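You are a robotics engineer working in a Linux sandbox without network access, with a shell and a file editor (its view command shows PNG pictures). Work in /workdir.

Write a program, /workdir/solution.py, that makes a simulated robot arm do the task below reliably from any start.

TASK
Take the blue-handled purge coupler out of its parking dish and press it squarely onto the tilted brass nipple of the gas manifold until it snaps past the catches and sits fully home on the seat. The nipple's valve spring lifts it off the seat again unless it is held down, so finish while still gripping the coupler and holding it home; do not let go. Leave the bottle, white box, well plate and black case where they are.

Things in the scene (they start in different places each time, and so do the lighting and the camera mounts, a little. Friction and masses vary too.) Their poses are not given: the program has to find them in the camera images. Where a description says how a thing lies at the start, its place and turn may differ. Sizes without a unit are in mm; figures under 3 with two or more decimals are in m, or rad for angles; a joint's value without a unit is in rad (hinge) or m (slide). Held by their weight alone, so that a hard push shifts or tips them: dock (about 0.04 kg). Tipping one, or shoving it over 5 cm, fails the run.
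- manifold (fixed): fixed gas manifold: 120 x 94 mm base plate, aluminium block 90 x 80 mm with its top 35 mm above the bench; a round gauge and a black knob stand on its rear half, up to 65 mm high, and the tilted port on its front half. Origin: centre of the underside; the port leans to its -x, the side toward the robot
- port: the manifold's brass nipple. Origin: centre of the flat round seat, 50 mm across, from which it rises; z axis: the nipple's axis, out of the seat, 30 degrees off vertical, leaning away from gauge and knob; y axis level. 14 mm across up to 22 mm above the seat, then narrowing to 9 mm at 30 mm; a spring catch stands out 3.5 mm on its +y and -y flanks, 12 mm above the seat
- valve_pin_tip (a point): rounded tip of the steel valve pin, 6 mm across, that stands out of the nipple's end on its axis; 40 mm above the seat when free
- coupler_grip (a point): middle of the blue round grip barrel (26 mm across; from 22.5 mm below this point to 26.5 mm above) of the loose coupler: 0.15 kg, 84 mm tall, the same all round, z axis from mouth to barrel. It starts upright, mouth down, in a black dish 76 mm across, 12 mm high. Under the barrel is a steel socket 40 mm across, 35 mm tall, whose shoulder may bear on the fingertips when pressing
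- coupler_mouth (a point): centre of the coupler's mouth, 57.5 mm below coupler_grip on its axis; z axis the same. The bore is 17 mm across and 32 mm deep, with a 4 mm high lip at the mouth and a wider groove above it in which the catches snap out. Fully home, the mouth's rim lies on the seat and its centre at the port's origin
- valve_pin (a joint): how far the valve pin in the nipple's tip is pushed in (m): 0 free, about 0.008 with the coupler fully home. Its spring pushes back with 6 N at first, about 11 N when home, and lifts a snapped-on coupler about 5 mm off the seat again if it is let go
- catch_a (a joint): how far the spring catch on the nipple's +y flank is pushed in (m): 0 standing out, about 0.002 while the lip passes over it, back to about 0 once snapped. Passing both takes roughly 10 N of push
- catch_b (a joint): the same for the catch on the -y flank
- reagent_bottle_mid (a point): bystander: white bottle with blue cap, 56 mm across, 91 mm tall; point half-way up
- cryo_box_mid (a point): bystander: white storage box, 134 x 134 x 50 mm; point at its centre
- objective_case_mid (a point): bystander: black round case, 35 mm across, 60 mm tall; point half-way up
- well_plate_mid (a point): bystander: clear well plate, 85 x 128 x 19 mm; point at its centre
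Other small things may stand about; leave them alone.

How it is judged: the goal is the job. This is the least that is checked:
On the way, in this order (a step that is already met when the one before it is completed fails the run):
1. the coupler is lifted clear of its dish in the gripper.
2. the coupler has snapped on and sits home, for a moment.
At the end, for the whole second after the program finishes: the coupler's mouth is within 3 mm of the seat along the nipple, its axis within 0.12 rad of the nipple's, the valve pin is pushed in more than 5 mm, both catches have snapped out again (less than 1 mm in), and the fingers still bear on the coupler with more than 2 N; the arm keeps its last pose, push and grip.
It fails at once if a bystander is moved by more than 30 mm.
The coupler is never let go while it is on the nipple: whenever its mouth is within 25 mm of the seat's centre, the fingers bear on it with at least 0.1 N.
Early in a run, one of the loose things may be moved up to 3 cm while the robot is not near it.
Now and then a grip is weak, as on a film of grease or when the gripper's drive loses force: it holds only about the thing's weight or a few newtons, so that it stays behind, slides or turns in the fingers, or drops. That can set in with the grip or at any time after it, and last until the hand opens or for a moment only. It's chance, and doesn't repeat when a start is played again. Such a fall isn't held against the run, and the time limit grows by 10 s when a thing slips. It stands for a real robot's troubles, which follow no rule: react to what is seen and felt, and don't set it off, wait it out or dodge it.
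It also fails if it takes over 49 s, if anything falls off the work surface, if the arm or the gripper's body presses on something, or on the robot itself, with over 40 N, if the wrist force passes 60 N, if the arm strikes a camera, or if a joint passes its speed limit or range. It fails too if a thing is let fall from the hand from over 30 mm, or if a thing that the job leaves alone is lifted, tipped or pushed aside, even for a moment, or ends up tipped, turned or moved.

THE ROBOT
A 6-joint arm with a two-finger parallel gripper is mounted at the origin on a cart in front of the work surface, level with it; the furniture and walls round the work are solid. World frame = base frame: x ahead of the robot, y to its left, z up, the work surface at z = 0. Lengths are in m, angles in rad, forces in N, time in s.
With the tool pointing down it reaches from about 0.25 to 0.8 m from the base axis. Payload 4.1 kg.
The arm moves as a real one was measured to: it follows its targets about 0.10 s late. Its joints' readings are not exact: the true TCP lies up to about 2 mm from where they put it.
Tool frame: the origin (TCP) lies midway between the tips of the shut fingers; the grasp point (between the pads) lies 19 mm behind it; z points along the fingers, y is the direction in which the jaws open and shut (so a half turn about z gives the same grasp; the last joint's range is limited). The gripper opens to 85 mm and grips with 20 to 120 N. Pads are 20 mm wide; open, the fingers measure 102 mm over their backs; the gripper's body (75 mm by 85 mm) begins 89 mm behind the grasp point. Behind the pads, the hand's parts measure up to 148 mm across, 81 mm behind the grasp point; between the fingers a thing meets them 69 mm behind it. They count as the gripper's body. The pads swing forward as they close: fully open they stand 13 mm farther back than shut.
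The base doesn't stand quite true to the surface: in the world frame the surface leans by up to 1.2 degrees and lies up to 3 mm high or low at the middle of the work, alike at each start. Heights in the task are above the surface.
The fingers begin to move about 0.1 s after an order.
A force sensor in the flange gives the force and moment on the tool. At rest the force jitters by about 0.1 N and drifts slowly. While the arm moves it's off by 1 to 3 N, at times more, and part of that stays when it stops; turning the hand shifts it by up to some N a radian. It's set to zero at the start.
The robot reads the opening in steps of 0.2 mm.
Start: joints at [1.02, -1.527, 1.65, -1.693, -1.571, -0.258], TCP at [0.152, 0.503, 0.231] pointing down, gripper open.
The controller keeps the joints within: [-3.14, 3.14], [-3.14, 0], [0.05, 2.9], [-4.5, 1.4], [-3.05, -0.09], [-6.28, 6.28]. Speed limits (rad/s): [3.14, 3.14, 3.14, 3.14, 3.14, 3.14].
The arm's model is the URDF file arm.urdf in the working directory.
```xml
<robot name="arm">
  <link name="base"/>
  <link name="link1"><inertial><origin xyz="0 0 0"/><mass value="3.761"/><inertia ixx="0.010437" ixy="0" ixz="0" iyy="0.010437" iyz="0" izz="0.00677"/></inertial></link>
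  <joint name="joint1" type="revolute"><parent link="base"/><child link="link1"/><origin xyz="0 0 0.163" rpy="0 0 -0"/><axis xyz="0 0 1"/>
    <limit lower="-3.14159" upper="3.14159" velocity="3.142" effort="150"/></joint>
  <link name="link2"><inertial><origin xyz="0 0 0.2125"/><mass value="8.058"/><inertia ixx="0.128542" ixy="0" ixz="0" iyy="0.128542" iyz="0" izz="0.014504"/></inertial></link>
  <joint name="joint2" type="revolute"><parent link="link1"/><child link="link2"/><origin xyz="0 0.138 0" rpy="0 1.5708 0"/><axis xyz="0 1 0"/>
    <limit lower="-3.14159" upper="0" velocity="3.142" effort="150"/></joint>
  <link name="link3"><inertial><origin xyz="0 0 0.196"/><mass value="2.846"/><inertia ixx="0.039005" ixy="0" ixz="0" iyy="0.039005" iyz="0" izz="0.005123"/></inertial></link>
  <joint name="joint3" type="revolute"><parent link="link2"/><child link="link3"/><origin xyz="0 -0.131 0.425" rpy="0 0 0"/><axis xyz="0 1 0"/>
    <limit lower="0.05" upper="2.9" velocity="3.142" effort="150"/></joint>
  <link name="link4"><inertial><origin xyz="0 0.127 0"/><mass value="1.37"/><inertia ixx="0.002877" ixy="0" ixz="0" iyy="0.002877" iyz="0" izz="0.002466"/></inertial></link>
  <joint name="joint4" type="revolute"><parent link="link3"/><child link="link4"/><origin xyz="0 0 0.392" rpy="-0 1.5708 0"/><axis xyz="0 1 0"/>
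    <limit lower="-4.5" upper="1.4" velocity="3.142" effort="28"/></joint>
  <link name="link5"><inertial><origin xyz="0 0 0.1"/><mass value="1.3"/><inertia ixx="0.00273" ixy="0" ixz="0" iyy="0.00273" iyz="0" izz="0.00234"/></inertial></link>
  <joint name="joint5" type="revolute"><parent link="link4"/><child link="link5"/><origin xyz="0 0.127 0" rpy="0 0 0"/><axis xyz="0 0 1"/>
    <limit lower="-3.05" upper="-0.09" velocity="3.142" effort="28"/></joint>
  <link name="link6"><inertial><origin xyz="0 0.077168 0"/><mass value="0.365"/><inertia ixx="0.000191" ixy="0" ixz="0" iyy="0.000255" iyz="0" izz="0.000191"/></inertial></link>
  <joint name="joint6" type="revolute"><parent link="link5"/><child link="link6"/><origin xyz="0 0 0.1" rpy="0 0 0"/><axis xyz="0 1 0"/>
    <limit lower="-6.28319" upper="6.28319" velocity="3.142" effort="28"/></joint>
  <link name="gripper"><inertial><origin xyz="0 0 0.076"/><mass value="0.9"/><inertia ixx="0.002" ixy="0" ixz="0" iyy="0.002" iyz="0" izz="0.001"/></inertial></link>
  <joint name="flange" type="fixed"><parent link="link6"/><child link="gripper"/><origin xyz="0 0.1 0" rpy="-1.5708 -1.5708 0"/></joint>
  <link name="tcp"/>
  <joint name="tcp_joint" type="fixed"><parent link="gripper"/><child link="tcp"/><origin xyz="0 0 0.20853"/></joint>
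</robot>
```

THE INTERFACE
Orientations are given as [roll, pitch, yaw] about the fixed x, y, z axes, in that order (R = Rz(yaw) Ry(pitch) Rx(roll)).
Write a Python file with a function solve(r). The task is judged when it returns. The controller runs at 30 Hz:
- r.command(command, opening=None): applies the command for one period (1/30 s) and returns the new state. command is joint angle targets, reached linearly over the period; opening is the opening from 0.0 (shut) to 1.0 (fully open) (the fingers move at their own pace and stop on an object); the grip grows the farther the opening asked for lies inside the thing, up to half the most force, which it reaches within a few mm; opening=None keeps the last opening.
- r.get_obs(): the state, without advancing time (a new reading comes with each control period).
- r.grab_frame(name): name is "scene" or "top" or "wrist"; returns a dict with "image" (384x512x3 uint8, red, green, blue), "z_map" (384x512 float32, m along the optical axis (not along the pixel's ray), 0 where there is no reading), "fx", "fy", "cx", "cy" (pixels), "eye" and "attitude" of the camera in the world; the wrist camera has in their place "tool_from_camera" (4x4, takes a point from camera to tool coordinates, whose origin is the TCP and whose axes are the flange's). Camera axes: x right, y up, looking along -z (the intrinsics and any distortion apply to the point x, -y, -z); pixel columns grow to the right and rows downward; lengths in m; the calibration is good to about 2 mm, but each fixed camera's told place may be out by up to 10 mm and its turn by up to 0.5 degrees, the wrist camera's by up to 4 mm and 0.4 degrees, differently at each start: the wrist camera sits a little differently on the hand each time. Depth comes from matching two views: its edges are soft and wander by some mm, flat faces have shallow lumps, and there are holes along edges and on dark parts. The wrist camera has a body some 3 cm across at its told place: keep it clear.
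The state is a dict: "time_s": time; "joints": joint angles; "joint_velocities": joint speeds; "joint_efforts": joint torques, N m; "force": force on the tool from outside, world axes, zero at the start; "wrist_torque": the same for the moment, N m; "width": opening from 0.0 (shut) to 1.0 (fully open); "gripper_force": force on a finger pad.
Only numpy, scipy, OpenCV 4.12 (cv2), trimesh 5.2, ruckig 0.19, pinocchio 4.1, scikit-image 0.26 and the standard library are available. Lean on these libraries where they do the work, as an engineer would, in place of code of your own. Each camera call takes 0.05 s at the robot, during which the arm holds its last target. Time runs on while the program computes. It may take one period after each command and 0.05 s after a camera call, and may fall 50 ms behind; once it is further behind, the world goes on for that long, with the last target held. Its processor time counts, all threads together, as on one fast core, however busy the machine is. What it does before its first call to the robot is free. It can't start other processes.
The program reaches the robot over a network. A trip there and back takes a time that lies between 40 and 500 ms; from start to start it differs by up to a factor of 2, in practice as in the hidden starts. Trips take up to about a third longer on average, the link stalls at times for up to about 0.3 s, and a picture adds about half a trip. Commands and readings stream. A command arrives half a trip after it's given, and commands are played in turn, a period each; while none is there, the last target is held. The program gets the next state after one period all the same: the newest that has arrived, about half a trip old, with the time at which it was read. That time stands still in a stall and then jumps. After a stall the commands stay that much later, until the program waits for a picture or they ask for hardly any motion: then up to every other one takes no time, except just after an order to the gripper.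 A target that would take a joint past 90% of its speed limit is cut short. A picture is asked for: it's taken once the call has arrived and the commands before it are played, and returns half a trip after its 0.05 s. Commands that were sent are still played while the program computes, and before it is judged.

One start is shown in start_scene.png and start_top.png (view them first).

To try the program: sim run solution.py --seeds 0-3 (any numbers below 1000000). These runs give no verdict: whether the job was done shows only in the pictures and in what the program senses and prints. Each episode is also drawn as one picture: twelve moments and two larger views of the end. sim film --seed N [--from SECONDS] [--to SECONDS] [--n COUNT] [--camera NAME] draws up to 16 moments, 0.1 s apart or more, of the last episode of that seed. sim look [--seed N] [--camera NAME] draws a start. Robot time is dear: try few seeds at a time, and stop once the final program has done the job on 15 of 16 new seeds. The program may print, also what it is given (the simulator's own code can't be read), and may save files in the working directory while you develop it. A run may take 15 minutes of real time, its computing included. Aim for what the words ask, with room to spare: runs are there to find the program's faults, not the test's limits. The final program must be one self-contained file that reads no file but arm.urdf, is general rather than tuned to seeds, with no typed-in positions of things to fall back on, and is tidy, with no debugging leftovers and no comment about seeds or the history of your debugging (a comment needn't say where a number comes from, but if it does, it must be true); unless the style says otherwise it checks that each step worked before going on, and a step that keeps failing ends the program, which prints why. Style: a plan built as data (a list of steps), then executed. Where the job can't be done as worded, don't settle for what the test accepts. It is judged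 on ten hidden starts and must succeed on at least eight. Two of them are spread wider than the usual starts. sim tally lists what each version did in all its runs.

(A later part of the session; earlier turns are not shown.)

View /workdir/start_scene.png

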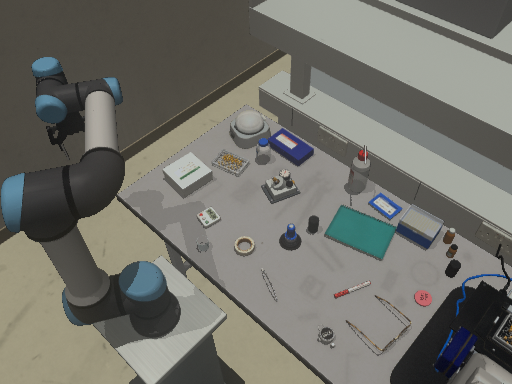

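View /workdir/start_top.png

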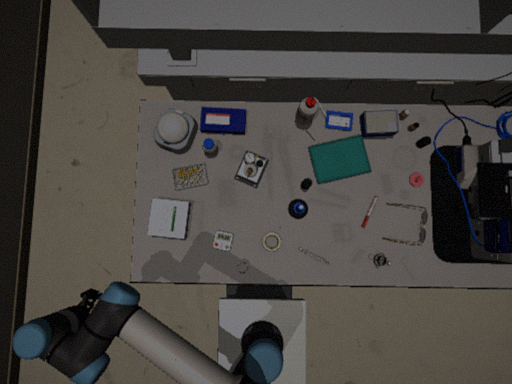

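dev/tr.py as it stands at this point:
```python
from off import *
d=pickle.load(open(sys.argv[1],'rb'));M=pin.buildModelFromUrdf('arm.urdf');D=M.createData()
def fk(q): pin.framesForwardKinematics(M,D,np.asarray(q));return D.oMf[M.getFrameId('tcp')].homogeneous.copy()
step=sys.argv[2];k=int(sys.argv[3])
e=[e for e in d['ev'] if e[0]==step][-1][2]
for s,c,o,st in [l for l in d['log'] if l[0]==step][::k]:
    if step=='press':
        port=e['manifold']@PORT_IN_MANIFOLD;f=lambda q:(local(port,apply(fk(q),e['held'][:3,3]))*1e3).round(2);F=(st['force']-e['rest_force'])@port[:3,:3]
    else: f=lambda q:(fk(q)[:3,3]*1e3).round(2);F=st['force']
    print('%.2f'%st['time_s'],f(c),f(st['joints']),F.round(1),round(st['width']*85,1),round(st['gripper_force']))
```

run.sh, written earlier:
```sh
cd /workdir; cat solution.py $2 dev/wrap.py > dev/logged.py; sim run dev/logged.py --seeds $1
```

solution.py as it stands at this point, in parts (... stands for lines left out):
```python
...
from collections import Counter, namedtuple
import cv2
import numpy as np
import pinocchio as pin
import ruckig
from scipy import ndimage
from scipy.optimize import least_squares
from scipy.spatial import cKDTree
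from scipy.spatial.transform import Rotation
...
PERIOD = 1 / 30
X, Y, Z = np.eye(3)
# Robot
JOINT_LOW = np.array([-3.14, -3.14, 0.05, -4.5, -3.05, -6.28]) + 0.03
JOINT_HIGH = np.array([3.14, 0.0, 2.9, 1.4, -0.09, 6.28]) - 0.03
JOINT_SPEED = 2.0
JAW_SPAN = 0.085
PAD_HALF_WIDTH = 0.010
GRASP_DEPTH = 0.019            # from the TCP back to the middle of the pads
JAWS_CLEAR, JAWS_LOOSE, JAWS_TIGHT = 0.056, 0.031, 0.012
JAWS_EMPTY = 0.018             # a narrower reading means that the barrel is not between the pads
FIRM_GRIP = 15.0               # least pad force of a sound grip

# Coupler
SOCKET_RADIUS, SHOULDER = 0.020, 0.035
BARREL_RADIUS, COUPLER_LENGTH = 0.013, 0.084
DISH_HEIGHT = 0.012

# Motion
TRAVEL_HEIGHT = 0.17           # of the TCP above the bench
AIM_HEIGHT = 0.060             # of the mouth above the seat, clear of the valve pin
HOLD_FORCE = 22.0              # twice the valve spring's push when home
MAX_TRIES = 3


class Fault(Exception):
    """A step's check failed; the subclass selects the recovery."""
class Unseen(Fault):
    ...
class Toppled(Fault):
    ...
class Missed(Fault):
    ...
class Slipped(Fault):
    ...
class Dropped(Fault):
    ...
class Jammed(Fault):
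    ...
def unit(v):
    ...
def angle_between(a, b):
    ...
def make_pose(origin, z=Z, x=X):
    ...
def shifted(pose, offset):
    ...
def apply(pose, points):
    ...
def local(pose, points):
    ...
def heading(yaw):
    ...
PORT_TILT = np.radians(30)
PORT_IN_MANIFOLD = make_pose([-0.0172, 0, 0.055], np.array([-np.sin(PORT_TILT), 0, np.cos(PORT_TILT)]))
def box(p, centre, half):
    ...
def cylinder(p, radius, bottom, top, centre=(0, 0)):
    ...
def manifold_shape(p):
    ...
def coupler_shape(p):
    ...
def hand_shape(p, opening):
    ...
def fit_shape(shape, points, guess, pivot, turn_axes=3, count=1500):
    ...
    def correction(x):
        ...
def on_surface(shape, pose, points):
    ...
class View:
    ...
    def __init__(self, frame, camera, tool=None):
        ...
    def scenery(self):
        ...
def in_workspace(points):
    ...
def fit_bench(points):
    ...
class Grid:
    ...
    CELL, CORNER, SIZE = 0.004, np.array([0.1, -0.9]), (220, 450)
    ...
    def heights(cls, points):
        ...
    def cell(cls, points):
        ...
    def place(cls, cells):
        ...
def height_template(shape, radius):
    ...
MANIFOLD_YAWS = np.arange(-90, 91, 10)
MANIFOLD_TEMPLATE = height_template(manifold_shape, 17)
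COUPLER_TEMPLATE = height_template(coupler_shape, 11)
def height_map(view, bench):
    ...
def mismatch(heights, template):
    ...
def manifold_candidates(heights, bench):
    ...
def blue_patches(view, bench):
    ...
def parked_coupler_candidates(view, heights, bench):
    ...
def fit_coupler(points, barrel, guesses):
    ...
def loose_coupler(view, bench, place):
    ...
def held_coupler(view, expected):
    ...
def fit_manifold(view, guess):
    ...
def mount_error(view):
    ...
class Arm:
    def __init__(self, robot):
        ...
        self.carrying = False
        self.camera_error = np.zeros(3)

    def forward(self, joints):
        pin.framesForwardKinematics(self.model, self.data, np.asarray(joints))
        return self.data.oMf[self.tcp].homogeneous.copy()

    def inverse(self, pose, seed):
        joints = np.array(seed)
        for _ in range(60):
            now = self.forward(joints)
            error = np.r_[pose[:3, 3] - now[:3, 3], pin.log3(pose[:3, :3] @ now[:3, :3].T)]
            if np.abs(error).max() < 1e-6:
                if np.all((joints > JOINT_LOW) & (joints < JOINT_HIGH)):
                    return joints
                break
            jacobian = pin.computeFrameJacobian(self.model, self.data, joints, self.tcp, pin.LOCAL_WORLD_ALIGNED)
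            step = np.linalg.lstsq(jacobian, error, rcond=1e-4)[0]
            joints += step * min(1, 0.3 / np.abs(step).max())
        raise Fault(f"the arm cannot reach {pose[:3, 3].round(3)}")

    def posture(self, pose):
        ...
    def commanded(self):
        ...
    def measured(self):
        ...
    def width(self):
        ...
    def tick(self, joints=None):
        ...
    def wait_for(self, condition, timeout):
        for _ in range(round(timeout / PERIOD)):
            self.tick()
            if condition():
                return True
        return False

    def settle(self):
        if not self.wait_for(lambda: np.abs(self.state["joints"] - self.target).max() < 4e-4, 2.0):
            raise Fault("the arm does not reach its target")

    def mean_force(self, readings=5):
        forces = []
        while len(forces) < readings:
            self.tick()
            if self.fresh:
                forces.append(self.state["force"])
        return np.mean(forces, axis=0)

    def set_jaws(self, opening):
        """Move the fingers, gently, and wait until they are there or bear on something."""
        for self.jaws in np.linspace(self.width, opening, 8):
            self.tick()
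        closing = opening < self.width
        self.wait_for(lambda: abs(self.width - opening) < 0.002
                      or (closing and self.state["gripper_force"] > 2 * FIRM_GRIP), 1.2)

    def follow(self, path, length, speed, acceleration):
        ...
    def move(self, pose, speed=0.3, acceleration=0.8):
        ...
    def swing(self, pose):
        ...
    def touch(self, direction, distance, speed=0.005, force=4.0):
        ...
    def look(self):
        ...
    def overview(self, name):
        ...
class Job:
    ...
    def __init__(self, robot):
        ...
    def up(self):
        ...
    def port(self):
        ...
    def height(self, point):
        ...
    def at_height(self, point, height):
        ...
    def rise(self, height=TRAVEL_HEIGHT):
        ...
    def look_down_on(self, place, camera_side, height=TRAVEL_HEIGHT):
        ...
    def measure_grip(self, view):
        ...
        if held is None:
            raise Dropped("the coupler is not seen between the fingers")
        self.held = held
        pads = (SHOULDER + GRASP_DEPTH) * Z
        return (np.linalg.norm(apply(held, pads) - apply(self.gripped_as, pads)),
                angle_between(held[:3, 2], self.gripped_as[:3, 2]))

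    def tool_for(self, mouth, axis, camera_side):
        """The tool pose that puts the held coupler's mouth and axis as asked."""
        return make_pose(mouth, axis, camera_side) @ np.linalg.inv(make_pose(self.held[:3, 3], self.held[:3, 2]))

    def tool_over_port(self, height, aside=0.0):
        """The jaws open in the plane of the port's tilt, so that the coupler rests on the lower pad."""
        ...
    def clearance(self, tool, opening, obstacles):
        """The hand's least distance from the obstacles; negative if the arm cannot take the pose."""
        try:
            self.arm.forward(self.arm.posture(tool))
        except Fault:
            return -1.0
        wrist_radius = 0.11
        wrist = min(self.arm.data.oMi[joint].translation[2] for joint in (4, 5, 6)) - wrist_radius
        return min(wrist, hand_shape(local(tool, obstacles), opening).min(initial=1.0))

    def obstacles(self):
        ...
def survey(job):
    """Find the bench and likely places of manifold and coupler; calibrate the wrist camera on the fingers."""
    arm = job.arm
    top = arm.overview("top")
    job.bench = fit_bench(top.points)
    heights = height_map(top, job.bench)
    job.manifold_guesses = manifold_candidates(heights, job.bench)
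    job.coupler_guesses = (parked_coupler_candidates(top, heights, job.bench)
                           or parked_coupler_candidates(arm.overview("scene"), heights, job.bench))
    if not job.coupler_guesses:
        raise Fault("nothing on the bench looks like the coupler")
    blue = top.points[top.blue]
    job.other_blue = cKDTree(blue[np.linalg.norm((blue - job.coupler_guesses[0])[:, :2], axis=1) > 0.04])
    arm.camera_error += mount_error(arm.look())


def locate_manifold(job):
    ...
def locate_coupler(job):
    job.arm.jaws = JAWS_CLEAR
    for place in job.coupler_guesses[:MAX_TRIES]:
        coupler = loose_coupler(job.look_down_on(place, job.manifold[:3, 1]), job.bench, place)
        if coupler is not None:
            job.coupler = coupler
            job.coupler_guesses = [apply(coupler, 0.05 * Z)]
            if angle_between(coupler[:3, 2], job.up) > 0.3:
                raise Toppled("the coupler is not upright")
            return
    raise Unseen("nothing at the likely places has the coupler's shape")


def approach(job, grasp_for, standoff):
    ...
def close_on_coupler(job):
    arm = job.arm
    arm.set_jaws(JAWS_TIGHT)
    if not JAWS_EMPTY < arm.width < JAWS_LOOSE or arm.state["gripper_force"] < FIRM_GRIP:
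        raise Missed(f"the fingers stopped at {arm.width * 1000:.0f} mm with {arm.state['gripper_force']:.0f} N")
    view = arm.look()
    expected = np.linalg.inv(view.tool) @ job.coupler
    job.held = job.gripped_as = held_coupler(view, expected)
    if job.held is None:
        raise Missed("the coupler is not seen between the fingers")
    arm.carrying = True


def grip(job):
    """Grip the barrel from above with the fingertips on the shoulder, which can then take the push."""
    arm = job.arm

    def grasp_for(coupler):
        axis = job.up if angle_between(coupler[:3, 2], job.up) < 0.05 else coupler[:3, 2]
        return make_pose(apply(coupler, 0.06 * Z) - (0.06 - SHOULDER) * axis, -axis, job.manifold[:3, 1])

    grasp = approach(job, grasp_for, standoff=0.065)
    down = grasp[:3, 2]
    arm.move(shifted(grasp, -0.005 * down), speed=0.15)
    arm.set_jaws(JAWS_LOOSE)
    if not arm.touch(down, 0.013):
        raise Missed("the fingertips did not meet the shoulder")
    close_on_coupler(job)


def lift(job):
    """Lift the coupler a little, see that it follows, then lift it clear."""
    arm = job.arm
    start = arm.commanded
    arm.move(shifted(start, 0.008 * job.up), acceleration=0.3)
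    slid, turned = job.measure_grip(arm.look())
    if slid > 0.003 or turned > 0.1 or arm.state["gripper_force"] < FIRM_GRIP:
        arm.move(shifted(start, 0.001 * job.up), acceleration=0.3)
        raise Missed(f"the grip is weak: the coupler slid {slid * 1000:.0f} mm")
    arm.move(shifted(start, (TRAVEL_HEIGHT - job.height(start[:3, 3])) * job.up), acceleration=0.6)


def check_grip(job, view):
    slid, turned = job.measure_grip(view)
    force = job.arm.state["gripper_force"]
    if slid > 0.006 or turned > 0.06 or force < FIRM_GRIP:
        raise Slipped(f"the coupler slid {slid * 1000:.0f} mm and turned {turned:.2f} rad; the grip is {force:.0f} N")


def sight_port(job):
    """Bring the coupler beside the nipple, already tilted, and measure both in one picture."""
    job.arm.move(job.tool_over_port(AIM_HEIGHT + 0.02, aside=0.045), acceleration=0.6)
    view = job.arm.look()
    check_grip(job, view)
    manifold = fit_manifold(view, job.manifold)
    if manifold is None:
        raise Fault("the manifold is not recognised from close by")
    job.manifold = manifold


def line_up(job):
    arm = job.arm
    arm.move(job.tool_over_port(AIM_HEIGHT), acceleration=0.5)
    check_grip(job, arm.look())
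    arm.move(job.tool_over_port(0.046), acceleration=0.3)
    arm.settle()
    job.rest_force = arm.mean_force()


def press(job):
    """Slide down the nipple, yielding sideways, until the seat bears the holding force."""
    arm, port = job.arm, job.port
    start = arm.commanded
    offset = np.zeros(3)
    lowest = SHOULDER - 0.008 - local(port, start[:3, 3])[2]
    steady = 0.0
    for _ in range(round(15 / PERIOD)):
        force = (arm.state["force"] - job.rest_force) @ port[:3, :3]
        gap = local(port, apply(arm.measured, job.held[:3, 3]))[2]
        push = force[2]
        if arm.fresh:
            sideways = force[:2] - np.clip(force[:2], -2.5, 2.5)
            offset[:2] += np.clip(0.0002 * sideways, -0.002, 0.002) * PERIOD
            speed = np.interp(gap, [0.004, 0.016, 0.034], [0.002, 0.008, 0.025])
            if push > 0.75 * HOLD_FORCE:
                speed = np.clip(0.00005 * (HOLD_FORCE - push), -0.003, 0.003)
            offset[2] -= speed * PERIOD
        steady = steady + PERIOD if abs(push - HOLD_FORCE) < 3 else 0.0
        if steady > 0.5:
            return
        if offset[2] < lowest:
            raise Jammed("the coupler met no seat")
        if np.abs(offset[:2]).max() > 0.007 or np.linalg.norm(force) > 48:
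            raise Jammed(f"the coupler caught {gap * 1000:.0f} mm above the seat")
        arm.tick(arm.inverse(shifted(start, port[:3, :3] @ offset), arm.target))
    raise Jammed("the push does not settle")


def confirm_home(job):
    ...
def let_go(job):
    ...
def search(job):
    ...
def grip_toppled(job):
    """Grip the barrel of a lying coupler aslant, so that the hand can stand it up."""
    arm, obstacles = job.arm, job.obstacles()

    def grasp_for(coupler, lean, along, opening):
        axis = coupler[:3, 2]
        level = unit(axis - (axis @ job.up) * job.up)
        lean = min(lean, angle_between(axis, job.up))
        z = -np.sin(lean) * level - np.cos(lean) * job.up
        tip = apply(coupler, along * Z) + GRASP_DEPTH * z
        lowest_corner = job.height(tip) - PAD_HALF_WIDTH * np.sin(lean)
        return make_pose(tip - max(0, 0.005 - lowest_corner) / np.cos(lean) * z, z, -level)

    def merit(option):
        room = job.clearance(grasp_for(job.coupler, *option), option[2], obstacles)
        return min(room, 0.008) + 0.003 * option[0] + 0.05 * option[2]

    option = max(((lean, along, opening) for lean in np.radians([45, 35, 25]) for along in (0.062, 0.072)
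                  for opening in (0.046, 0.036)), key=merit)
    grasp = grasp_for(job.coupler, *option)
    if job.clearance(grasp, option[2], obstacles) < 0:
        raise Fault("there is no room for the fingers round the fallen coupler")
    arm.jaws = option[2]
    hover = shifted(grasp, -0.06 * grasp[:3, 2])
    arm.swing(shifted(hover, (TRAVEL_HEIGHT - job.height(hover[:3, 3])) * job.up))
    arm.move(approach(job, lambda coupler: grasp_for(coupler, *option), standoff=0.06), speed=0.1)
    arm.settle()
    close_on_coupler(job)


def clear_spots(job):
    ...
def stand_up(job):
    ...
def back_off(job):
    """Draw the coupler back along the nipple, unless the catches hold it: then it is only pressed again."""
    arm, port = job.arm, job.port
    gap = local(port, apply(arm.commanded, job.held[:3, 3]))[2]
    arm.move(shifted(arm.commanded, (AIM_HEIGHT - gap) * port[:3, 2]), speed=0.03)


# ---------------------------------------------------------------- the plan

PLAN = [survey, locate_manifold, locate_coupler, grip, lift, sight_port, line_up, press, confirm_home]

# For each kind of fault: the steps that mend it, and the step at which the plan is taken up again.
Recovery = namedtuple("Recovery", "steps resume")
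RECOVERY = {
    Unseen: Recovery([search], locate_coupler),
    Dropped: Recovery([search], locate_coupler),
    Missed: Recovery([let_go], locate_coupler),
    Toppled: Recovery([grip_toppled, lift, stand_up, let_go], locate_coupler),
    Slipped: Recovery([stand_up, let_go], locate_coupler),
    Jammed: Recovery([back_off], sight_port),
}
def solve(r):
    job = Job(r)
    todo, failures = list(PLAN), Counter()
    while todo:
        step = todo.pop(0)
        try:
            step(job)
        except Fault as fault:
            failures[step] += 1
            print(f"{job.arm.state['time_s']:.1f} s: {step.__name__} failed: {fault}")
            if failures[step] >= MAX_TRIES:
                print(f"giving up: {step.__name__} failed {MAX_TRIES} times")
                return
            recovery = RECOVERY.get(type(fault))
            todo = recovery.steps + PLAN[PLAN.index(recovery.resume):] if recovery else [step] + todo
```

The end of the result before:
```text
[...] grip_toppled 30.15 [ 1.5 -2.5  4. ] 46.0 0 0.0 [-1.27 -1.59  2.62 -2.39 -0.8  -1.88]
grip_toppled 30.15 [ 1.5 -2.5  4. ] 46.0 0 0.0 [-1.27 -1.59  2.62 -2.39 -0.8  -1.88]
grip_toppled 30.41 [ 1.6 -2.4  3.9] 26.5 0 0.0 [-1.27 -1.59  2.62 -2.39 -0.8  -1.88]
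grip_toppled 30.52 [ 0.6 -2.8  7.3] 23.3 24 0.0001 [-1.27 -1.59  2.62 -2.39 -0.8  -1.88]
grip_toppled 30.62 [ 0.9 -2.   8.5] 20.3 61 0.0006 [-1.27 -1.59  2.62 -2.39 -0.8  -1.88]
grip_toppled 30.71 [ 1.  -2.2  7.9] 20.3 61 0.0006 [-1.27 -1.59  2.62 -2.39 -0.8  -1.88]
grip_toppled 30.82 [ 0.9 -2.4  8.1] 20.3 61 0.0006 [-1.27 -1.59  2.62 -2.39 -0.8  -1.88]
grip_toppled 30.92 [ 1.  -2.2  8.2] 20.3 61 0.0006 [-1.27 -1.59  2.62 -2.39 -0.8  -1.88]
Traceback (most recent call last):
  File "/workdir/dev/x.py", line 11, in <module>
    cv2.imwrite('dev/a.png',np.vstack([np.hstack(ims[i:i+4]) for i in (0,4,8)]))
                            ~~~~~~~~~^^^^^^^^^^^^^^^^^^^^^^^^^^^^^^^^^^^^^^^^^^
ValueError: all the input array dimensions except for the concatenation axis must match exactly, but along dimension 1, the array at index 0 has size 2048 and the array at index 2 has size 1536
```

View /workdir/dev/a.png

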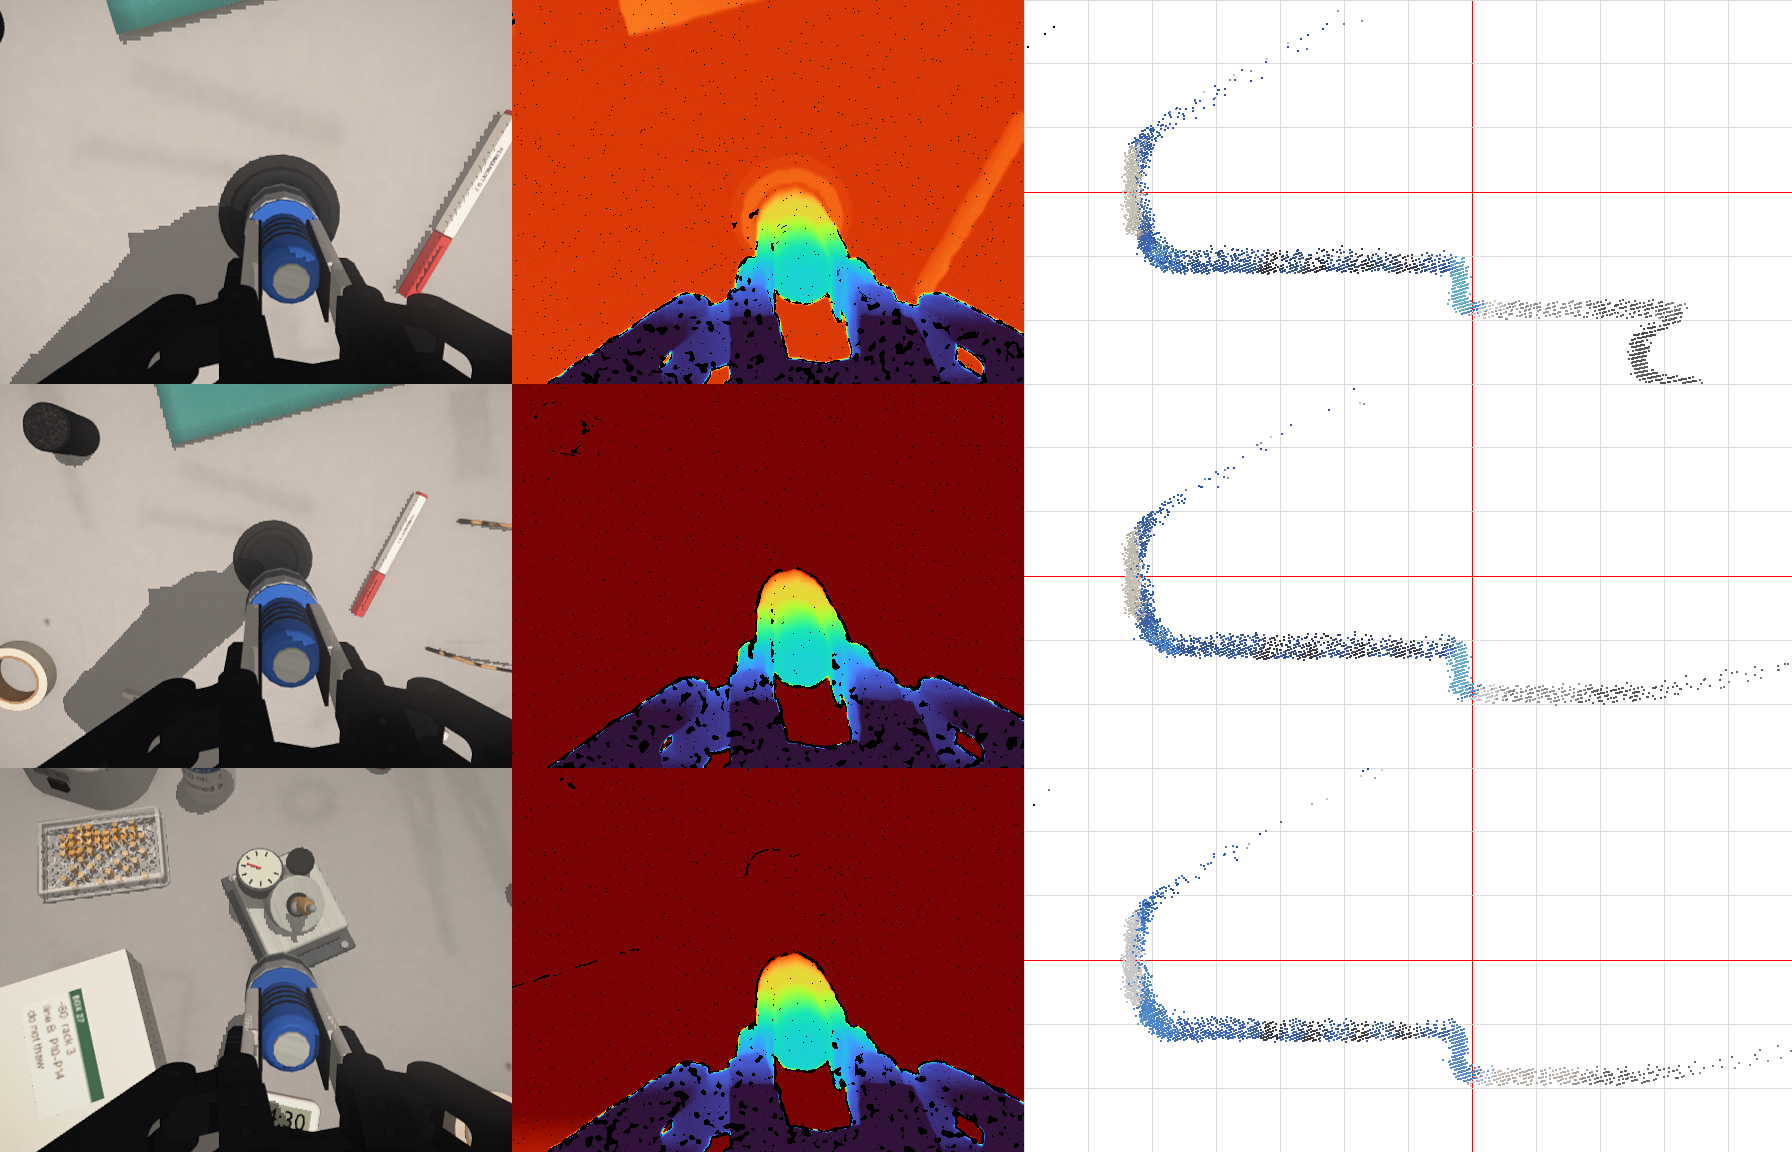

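```bash
cd /workdir; python - <<'E'
s=open('solution.py').read()
def rep(a,b):
    global s
    assert s.count(a)==1,a
    s=s.replace(a,b)
def between(a,b,new):
    global s
    i=s.index(a);j=s.index(b,i);s=s[:i]+new+s[j:]
rep("0.056, 0.031, 0.012","0.056, 0.031, 0.008")
rep("JAWS_EMPTY = 0.018 ","JAWS_EMPTY = 0.015 ")
rep("FIRM_GRIP = 15.0 ","FIRM_GRIP = 40.0 ")
rep("> 2 * FIRM_GRIP), 1.2)","> FIRM_GRIP), 1.0)")
rep("AIM_HEIGHT = 0.060 ","CARRY_HEIGHT = 0.15            # the same, with the coupler's mouth above bottle and manifold\nPIN_HEIGHT = 0.040             # of the valve pin's tip above the seat\nAIM_HEIGHT = 0.060 ")
between("    def settle(self):","    def mean_force",'''    def settle(self):
        """Wait until the arm is at its target or, bent by a contact, at rest beside it."""
        if self.wait_for(lambda: np.abs(self.state["joints"] - self.target).max() < 4e-4, 0.5):
            return
        self.wait_for(lambda: self.fresh and np.abs(self.state["joint_velocities"]).max() < 0.006, 1.5)

''')
rep('''        try:
            self.arm.forward(self.arm.posture(tool))
        except Fault:
            return -1.0
        wrist_radius = 0.11
        wrist = min(self.arm.data.oMi[joint].translation[2] for joint in (4, 5, 6)) - wrist_radius
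        return min(wrist, hand_shape(local(tool, obstacles), opening).min(initial=1.0))
''','''        try:
            wrist = self.arm.wrist_places(self.arm.posture(tool))
        except Fault:
            return -1.0
        from_bench = wrist[:, 2].min() - 0.11
        from_base = np.hypot(wrist[:, 0], wrist[:, 1]).min() - 0.17
        return min(from_bench, from_base, hand_shape(local(tool, obstacles), opening).min(initial=1.0))
''')
rep("    def inverse(self, pose, seed):",'''    def wrist_places(self, joints):
        self.forward(joints)
        return np.array([self.data.oMi[joint].translation for joint in (4, 5, 6)])

    def inverse(self, pose, seed):''')
rep('''            if angle_between(coupler[:3, 2], job.up) > 0.3:
                raise Toppled("the coupler is not upright")
''','')
rep('''    arm = job.arm

    def grasp_for(coupler):
''','''    arm = job.arm
    if angle_between(job.coupler[:3, 2], job.up) > 0.3:
        raise Toppled("the coupler is not upright")

    def grasp_for(coupler):
''')
rep("-0.005 * down), speed=0.15)","-0.003 * down), speed=0.15)")
rep("arm.touch(down, 0.013)","arm.touch(down, 0.011)")
rep('''        raise Missed(f"the grip is weak: the coupler slid {slid * 1000:.0f} mm")
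    arm.move(shifted(start, (TRAVEL_HEIGHT''','''        raise Missed(grip_report(job, slid, turned))
    arm.move(shifted(start, (CARRY_HEIGHT''')
between("def check_grip","def sight_port",'''def check_grip(job, view):
    """A short slide is allowed for, as the shoulder takes the push; a turn or a long slide needs a new grip."""
    slid, turned = job.measure_grip(view)
    if (slid > 0.020 or turned > 0.07) and not job.on_nipple():
        raise Slipped(grip_report(job, slid, turned))


''')
rep("def lift(job):",'''def grip_report(job, slid, turned):
    return (f"the coupler slid {slid * 1000:.0f} mm and turned {turned:.2f} rad "
            f"in a grip of {job.arm.state['gripper_force']:.0f} N")


def lift(job):''')
rep('''    def tool_for(self''','''    def mouth_in_port(self):
        return local(self.port, apply(self.arm.measured, self.held[:3, 3]))

    def on_nipple(self):
        mouth = self.mouth_in_port()
        return mouth[2] < PIN_HEIGHT and np.hypot(*mouth[:2]) < 0.008

    def tool_for(self''')
rep('''    arm.move(job.tool_over_port(0.046), acceleration=0.3)
    arm.settle()
''','''    arm.move(job.tool_over_port(min(PIN_HEIGHT + 0.004, job.mouth_in_port()[2])), acceleration=0.3)
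    arm.settle()
''')
rep("gap = local(port, apply(arm.measured, job.held[:3, 3]))[2]\n        push","gap = job.mouth_in_port()[2]\n        push")
rep('''            speed = np.interp(gap, [0.004, 0.016, 0.034], [0.002, 0.008, 0.025])
''','''            # A gap below zero means that the coupler is sliding up to the fingertips.
            speed = np.interp(gap, [-0.005, -0.002, 0.003, 0.014, 0.034], [0.004, 0.0025, 0.0025, 0.008, 0.012])
''')
rep("0.00005 * (HOLD_FORCE - push), -0.003, 0.003)","0.0001 * (HOLD_FORCE - push), -0.003, 0.003)")
rep("round(15 / PERIOD)","round(18 / PERIOD)")
rep("0.005 - lowest_corner","0.006 - lowest_corner")
rep('''    arm.swing(shifted(hover, (TRAVEL_HEIGHT - job.height(hover[:3, 3])) * job.up))
''','''    if np.abs(arm.posture(hover) - arm.target).max() > 0.2:
        job.rise()
        arm.swing(shifted(hover, (TRAVEL_HEIGHT - job.height(hover[:3, 3])) * job.up))
''')
rep('''speed=0.1)
    arm.settle()
    close_on_coupler(job)''','''speed=0.1)
    if arm.touch(-job.up, 0.005):
        arm.move(shifted(arm.commanded, 0.003 * job.up))
    close_on_coupler(job)''')
rep("Missed: Recovery([let_go], locate_coupler)","Missed: Recovery([let_go], grip)")
rep('''            failures[step] += 1
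''','''            failures[step, type(fault)] += 1
''')
rep("if failures[step] >= MAX_TRIES:","if failures[step, type(fault)] > MAX_TRIES:")
rep('failed {MAX_TRIES} times")','keeps failing")')
open('solution.py','w').write(s)
E
sh dev/run.sh 0-1
```

```text
seed 0: ran (34.98 s, 0.96 s of it while the program computed)
  peaks (forces smoothed over 0.04 s; joint_speed as a share of its limit): {'wrist_N': 29.95, 'joint_speed': 0.41}
  printed:
    11.2 s: lift failed: the coupler slid 7 mm and turned 0.02 rad in a grip of 10 N
    home: mouth -0.6 mm above the seat, 1.2 mm off its centre, tilt 0.002 rad, push 22 N, grip 64 N
    1 s later: F [-0.9 -0.2 22.5] grip 63.8 w 23.3
    survey 0.6 locate_manifold 2.9 locate_coupler 4.5 grip 9.8 lift 11.2 let_go 12.5 grip 17.3 lift 19.4 sight_port 21.0 line_up 23.7 press 31.6 confirm_home 32.6
    dev/logs/21618297.pkl cam [-1.9  1.3  0. ] man (array([0.536, 0.039]), -24) held (array([ 0.5, -0.4, 32.7]), array([-0.009, -0.002]))
seed 1: ran (30.66 s, 0.99 s of it while the program computed)
  peaks (forces smoothed over 0.04 s; joint_speed as a share of its limit): {'wrist_N': 35.44, 'joint_speed': 0.47}
  printed:
    home: mouth -0.4 mm above the seat, 0.6 mm off its centre, tilt 0.006 rad, push 22 N, grip 63 N
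    1 s later: F [-1.4  1.6 21.9] grip 62.9 w 23.3
    survey 0.7 locate_manifold 3.1 locate_coupler 5.5 grip 11.0 lift 13.1 sight_port 15.5 line_up 18.2 press 27.1 confirm_home 28.2
    dev/logs/21591134.pkl cam [-1.2 -2.6  0. ] man (array([0.565, 0.131]), 24) held (array([ 1. , -1.1, 32.6]), array([-0.009,  0.015]))
seed 0 drawn, picture: /workdir/pics/film_11_0.png
seed 1 drawn, picture: /workdir/pics/film_11_1.png
2 run
```

```bash
cd /workdir; python dev/tr.py dev/logs/21591134.pkl press 4; python dev/tr.py dev/logs/21618297.pkl press 5;  python dev/tr.py dev/logs/21591134.pkl line_up 3
```

View /workdir/pics/film_11_1.png

```text
18.28 [-0.   0.  43.6] [-1.90e-01  2.00e-02  4.39e+01] [ 0.2 -0.1  0.4] 23.3 59
18.42 [-0.  0. 42.] [-0.18  0.06 43.91] [-0.3  0.1  0.3] 23.3 59
18.55 [-0.   0.  40.4] [-1.500e-01  3.000e-02  4.296e+01] [0.  0.1 0.2] 23.3 59
18.68 [-0.   0.  38.8] [-0.17  0.05 41.38] [ 0.4 -0.2 -0. ] 23.3 59
18.81 [-0.   0.  37.2] [-2.300e-01  3.000e-02  3.986e+01] [ 0.2 -0.2 -0.3] 23.3 59
18.94 [-0.   0.  35.6] [-0.19  0.06 38.26] [ 0.1 -0.5  0.1] 23.3 59
19.08 [-0.  0. 34.] [-1.900e-01  3.000e-02  3.657e+01] [ 0.1 -0.4 -0. ] 23.3 59
19.21 [-0.   0.  32.4] [-1.700e-01  2.000e-02  3.509e+01] [ 0.  -0.1 -0. ] 23.3 59
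19.34 [-0.   0.  30.8] [-0.17  0.04 33.49] [ 0.2  0.1 -0.4] 23.3 59
19.48 [-0.    0.   29.23] [-0.2   0.06 31.77] [-0.1 -0.7 -0.2] 23.3 59
19.62 [-0.    0.   27.71] [-0.19  0.07 30.18] [-0.   0.1  0.1] 23.3 59
19.74 [-0.    0.   26.22] [-0.2   0.06 28.72] [-0.3 -0.2  0.2] 23.3 59
19.88 [-0.    0.   24.78] [-0.19  0.06 27.22] [ 0.2 -0.2 -0.3] 23.3 59
20.02 [-0.    0.   23.38] [-0.21  0.07 25.64] [ 0.   0.  -0.1] 23.3 59
20.14 [-0.    0.   22.01] [-0.19  0.08 24.31] [-0.1  0.2  0.1] 23.3 59
20.27 [-0.    0.   20.69] [-0.21  0.05 22.91] [ 0.2  0.3 -0.1] 23.3 59
20.42 [-0.   0.  19.4] [-0.23  0.06 21.46] [ 0.3  0.2 -0.6] 23.3 59
20.55 [-0.    0.   18.14] [-0.18  0.05 20.15] [ 0.2 -0.3 -0.1] 23.3 59
20.68 [-0.    0.   16.93] [-0.18  0.06 18.96] [ 0.3 -0.4  0.3] 23.3 59
20.82 [-0.    0.   15.74] [-0.17  0.03 17.65] [-0.  -0.4  0.1] 23.3 59
20.95 [-0.    0.   14.59] [-0.2   0.04 16.44] [-0.2 -0.2  0.3] 23.3 59
21.08 [-0.    0.   13.47] [1.000e-02 1.800e-01 1.534e+01] [0.2 1.6 3.4] 23.3 60
21.21 [-0.    0.   12.37] [ 0.04  0.26 14.28] [0.5 1.8 3.6] 23.3 60
21.35 [-0.    0.   11.32] [ 0.13  0.19 13.15] [0.6 1.9 3.7] 23.3 60
21.48 [-0.    0.   10.33] [ 0.12  0.22 12.05] [1.  2.  2.8] 23.3 60
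21.61 [-0.    0.    9.42] [ 0.16  0.19 11.09] [1.5 1.6 2.3] 23.3 60
21.75 [-0.    0.    8.58] [ 0.15  0.22 10.06] [1.7 1.7 1.6] 23.3 60
21.88 [-0.    0.    7.79] [0.19 0.22 9.17] [1.9 1.8 1.4] 23.3 60
22.02 [-0.    0.    7.07] [0.14 0.25 8.33] [1.4 1.8 1. ] 23.3 60
22.15 [-0.   0.   6.4] [0.13 0.25 7.57] [1.6 1.7 0.9] 23.3 60
22.27 [-0.    0.    5.78] [0.16 0.25 6.94] [0.5 1.8 6.1] 23.3 60
22.42 [-0.   0.   5.2] [0.17 0.22 6.28] [0.1 2.4 6. ] 23.3 60
22.54 [-0.    0.    4.66] [0.13 0.23 5.69] [0.5 2.5 6. ] 23.3 60
22.68 [-0.    0.    4.16] [0.15 0.22 5.09] [0.4 2.3 5.9] 23.3 60
22.82 [-0.   0.   3.7] [0.12 0.23 4.57] [0.4 2.2 5.9] 23.3 60
22.94 [-0.    0.    3.28] [0.15 0.23 4.12] [0.5 2.8 5.9] 23.3 60
23.07 [-0.    0.01  2.88] [0.16 0.23 3.67] [0.4 3.2 6.6] 23.3 60
23.22 [-0.    0.02  2.51] [0.17 0.27 3.24] [0.2 2.4 6.5] 23.3 61
23.34 [-0.    0.02  2.17] [0.21 0.23 2.89] [-0.4  2.7  7.4] 23.3 61
23.48 [-0.    0.03  1.84] [0.2  0.2  2.55] [-0.4  2.6  8. ] 23.3 61
23.61 [-0.    0.03  1.51] [0.19 0.19 2.21] [-0.5  2.7  8.5] 23.3 61
23.74 [-0.    0.03  1.17] [0.19 0.22 1.87] [-0.7  2.6  8.7] 23.3 61
23.88 [-0.    0.04  0.84] [0.22 0.2  1.58] [-0.4  2.7  8.9] 23.3 61
24.02 [-0.    0.04  0.51] [0.23 0.21 1.24] [-0.7  2.8  8.8] 23.3 61
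24.15 [-0.    0.04  0.17] [0.22 0.22 0.88] [-0.9  2.6  9.2] 23.3 61
24.28 [-0.    0.05 -0.16] [0.2  0.2  0.56] [-0.9  2.7  9.7] 23.3 61
24.42 [-0.    0.05 -0.49] [0.2  0.2  0.22] [-1.   2.9  9.6] 23.3 61
24.54 [-0.    0.06 -0.83] [ 0.23  0.22 -0.07] [-1.1  2.6  9.6] 23.3 61
24.68 [-0.    0.07 -1.16] [ 0.23  0.24 -0.42] [-1.1  2.8  9.8] 23.3 61
24.82 [-0.    0.07 -1.43] [ 0.46 -0.12 -0.55] [-2.9  1.8 20.3] 23.3 63
24.95 [-0.04  0.07 -1.39] [ 0.67 -0.24 -0.64] [-6.2  2.9 33. ] 23.3 65
25.07 [-0.16  0.09 -1.22] [ 0.67 -0.28 -0.68] [-6.8  3.1 35.3] 23.3 66
25.22 [-0.26  0.09 -1.06] [ 0.59 -0.31 -0.64] [-4.8  2.3 28.5] 23.3 64
25.34 [-0.29  0.09 -1.02] [ 0.53 -0.3  -0.56] [-2.1  1.1 20.7] 23.3 63
25.48 [-0.29  0.09 -1.06] [ 0.44 -0.2  -0.53] [-0.3  0.7 16.1] 23.3 62
25.62 [-0.29  0.09 -1.4 ] [ 0.46 -0.25 -0.5 ] [-0.4  0.7 16.2] 23.3 62
25.74 [-0.29  0.09 -1.51] [ 0.51 -0.23 -0.59] [-2.4  1.5 24. ] 23.3 63
25.88 [-0.32  0.1  -1.41] [ 0.62 -0.26 -0.68] [-5.5  3.1 34.7] 23.3 66
26.02 [-0.4   0.12 -1.24] [ 0.62 -0.28 -0.67] [-5.3  3.1 33.1] 23.3 65
26.14 [-0.45  0.12 -1.13] [ 0.53 -0.3  -0.62] [-3.3  1.6 26.3] 23.3 64
26.27 [-0.46  0.12 -1.11] [ 0.45 -0.26 -0.56] [-0.7  0.9 19.7] 23.3 62
26.42 [-0.46  0.12 -1.16] [ 0.42 -0.23 -0.53] [-0.2  0.6 16.9] 23.3 62
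26.54 [-0.46  0.12 -1.22] [ 0.44 -0.27 -0.51] [-0.2  0.8 17.5] 23.3 62
26.68 [-0.46  0.12 -1.27] [ 0.46 -0.24 -0.56] [-0.7  1.2 20.7] 23.3 63
26.81 [-0.46  0.12 -1.28] [ 0.49 -0.22 -0.57] [-1.3  1.2 22.6] 23.3 63
26.95 [-0.46  0.12 -1.26] [ 0.48 -0.24 -0.58] [-1.7  1.7 23.6] 23.3 63
27.07 [-0.46  0.12 -1.24] [ 0.5  -0.24 -0.58] [-1.6  1.8 23.2] 23.3 63
23.72 [-0.  -0.  43.6] [-2.400e-01 -2.000e-02  4.389e+01] [-0.2  0.2  0. ] 23.3 60
23.88 [-0.  -0.  41.6] [-2.300e-01 -1.000e-02  4.357e+01] [0.4 0.  0.7] 23.3 60
24.05 [-0.  -0.  39.6] [-2.600e-01 -4.000e-02  4.165e+01] [-0.2  0.3 -0.6] 23.3 60
24.22 [-0.  -0.  37.6] [-0.25 -0.06 39.64] [0.6 0.3 0.1] 23.3 60
24.38 [-0.  -0.  35.6] [-0.24 -0.05 37.65] [ 0.2 -0.4 -0. ] 23.3 60
24.55 [-0.  -0.  33.6] [-0.24 -0.04 35.65] [ 0.1  0.2 -0.2] 23.3 60
24.72 [-0.  -0.  31.6] [-2.700e-01 -3.000e-02  3.365e+01] [-0.5 -0.3  0.2] 23.3 60
24.88 [-0.   -0.   29.64] [-0.24 -0.04 31.75] [-0.3  0.1  0.1] 23.3 60
25.04 [-0.   -0.   27.74] [-0.24 -0.06 29.78] [ 0.2 -0.3 -0.3] 23.3 60
25.21 [-0.   -0.   25.91] [-0.26 -0.06 27.86] [0.1 0.1 0.1] 23.3 60
25.38 [-0.   -0.   24.14] [-0.25 -0.05 26.03] [ 0.2 -0.  -0. ] 23.3 60
25.54 [-0.   -0.   22.43] [-8.000e-02  1.000e-02  2.433e+01] [1.1 0.4 0.7] 23.3 60
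25.71 [-0.   -0.   20.78] [ 0.22  0.12 22.75] [2.  0.7 1.6] 23.3 60
25.88 [ 1.000e-02 -0.000e+00  1.917e+01] [ 0.48  0.21 21.21] [3.5 1.6 1.9] 23.3 60
26.05 [ 0.06 -0.   17.62] [ 0.67  0.21 19.55] [4.5 1.8 1.4] 23.3 60
26.22 [ 0.13 -0.   16.12] [ 0.7   0.24 18.  ] [3.8 1.7 0.8] 23.3 60
26.38 [ 0.18 -0.   14.68] [ 0.75  0.24 16.56] [4.4 1.6 0.8] 23.3 60
26.55 [ 0.22 -0.   13.28] [ 0.76  0.35 15.09] [2.8 1.9 3.3] 23.3 60
26.72 [ 0.22 -0.   11.93] [ 0.9   0.32 13.75] [2.7 1.2 5.1] 23.3 61
26.88 [ 0.24 -0.   10.66] [ 0.92  0.25 12.36] [3.3 0.9 3.8] 23.3 60
26.92 [ 0.26 -0.    9.95] [ 0.9   0.23 12.07] [3.6 1.2 3.3] 23.3 60
27.21 [ 0.28 -0.    9.52] [ 0.95  0.22 10.95] [4.  1.4 1.4] 23.3 60
27.38 [ 0.34 -0.    8.45] [ 0.93  0.21 10.34] [4.3 1.4 1.1] 23.3 60
27.54 [ 0.4  -0.    7.45] [0.98 0.22 9.54] [4.3 1.6 1.4] 23.3 60
27.71 [ 0.45 -0.    6.53] [0.98 0.2  8.47] [3.9 1.5 1.5] 23.3 60
27.88 [ 0.49 -0.    5.69] [0.99 0.2  7.42] [3.6 1.6 0.3] 23.3 60
28.05 [ 0.51 -0.    4.93] [1.08 0.22 6.59] [2.2 0.7 6.2] 23.3 61
28.22 [ 0.51 -0.    4.24] [1.07 0.22 5.78] [1.8 0.9 5.7] 23.3 61
28.38 [ 0.51 -0.    3.62] [1.03 0.24 5.03] [2.4 0.8 5.2] 23.3 61
28.54 [ 0.51 -0.    3.06] [1.03 0.21 4.38] [2.5 0.8 4.8] 23.3 61
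28.71 [ 0.51 -0.    2.55] [1.03 0.22 3.77] [1.9 1.2 5.6] 23.3 61
28.88 [ 0.51 -0.    2.09] [1.04 0.25 3.22] [1.8 0.8 6.6] 23.3 61
29.05 [ 0.51 -0.    1.66] [1.07 0.25 2.75] [1.2 0.7 7.8] 23.3 61
29.22 [ 0.51 -0.    1.25] [1.07 0.21 2.32] [1.2 0.  8.1] 23.3 61
29.38 [ 0.51 -0.    0.83] [1.06 0.21 1.91] [ 1.  -0.1  8.8] 23.3 61
29.55 [ 0.51 -0.    0.41] [1.09 0.17 1.48] [ 0.9 -0.1  8.9] 23.3 61
29.72 [ 0.51 -0.   -0.  ] [1.12 0.17 1.08] [ 0.9 -0.3  9.1] 23.3 61
29.88 [ 0.51 -0.   -0.42] [1.13 0.23 0.71] [0.7 0.3 9.5] 23.3 61
30.05 [ 0.51 -0.   -0.84] [1.1  0.19 0.25] [0.8 0.2 9.7] 23.3 61
30.15 [ 0.51 -0.   -1.17] [1.07 0.2  0.  ] [ 1.  -0.4 10.1] 23.3 61
30.38 [ 0.51 -0.   -1.25] [ 1.14  0.21 -0.52] [ 1.  0. 10.] 23.3 61
30.55 [ 0.51 -0.   -1.67] [ 1.13  0.19 -0.69] [-0.9 -1.7 16.1] 23.3 63
30.71 [ 0.5  -0.01 -1.76] [ 1.21  0.26 -0.78] [-5.  -3.7 28.7] 23.3 65
30.88 [ 0.44 -0.02 -1.62] [ 1.49  0.45 -0.85] [-3.9 -2.3 30.3] 23.3 65
31.04 [ 0.42 -0.02 -1.53] [ 1.52  0.5  -0.8 ] [-1.7 -1.  24.2] 23.3 64
31.22 [ 0.42 -0.02 -1.52] [ 1.44  0.51 -0.77] [-0.4 -0.  20.9] 23.3 64
31.38 [ 0.42 -0.02 -1.55] [ 1.47  0.53 -0.76] [-0.5  0.3 21. ] 23.3 64
31.55 [ 0.42 -0.02 -1.56] [ 1.47  0.48 -0.78] [-0.6 -0.2 21.8] 23.3 64
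15.79 [516.36  61.82 157.88] [516.25  61.8  157.71] [-0.1  0.7 -0.2] 23.3 59
15.90 [516.09  62.88 157.46] [516.27  61.81 157.72] [-0.1  0.8 -0.1] 23.3 59
16.00 [514.93  67.4  155.62] [516.24  61.86 157.7 ] [-0.3  0.4 -0.3] 23.3 59
16.09 [512.71  76.08 152.1 ] [516.07  62.71 157.38] [-0.4  0.  -0.2] 23.3 59
16.20 [509.97  86.79 147.76] [514.96  67.01 155.6 ] [-0.6  0.7  0.2] 23.3 59
16.30 [507.39  96.83 143.68] [512.98  74.99 152.42] [ 0.   1.4 -0. ] 23.3 59
16.39 [505.66 103.6  140.94] [510.69  83.79 148.78] [ 0.1  1.4 -0.1] 23.3 59
16.49 [505.01 106.14 139.91] [508.11  93.73 144.71] [-0.6  1.5 -0.2] 23.3 59
16.60 [504.94 106.41 139.8 ] [505.95 101.95 141.41] [-0.4  1.8 -0.5] 23.3 59
16.70 [504.94 106.41 139.8 ] [505.02 105.55 139.98] [-0.6  1.4 -0.2] 23.3 59
16.79 [504.94 106.41 139.8 ] [504.83 106.33 139.65] [-0.3  1.1 -0.1] 23.3 59
17.15 [504.94 106.41 139.8 ] [504.83 106.42 139.62] [-0.1  1.  -0.1] 23.3 59
17.24 [505.08 106.46 139.54] [504.85 106.39 139.66] [-0.1  1.1 -0.2] 23.3 59
17.34 [506.05 106.87 137.76] [504.83 106.42 139.62] [-0.4  0.9 -0.4] 23.3 59
17.44 [508.04 107.7  134.12] [504.97 106.39 139.46] [-0.4  0.9  0.2] 23.3 59
17.54 [510.26 108.63 130.03] [505.73 106.75 138.18] [-0.6  1.4  0.4] 23.3 59
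17.65 [511.88 109.3  127.05] [507.58 107.49 134.79] [-0.8  0.9 -0. ] 23.3 59
17.75 [512.4  109.52 126.1 ] [509.67 108.38 130.84] [-0.2  1.6  0.3] 23.3 59
17.84 [512.43 109.53 126.05] [511.21 109.11 127.77] [-0.   1.9  0. ] 23.3 59
17.95 [512.43 109.53 126.05] [512.09 109.48 126.17] [-0.5  1.5 -0.1] 23.3 59
18.04 [512.43 109.53 126.05] [512.27 109.57 125.91] [-0.6  1.4 -0.1] 23.3 59
18.15 [512.43 109.53 126.05] [512.32 109.55 125.86] [-0.5  1.3 -0.2] 23.3 59
18.25 [512.43 109.53 126.05] [512.32 109.51 125.87] [-0.4  1.1  0.2] 23.3 59
```

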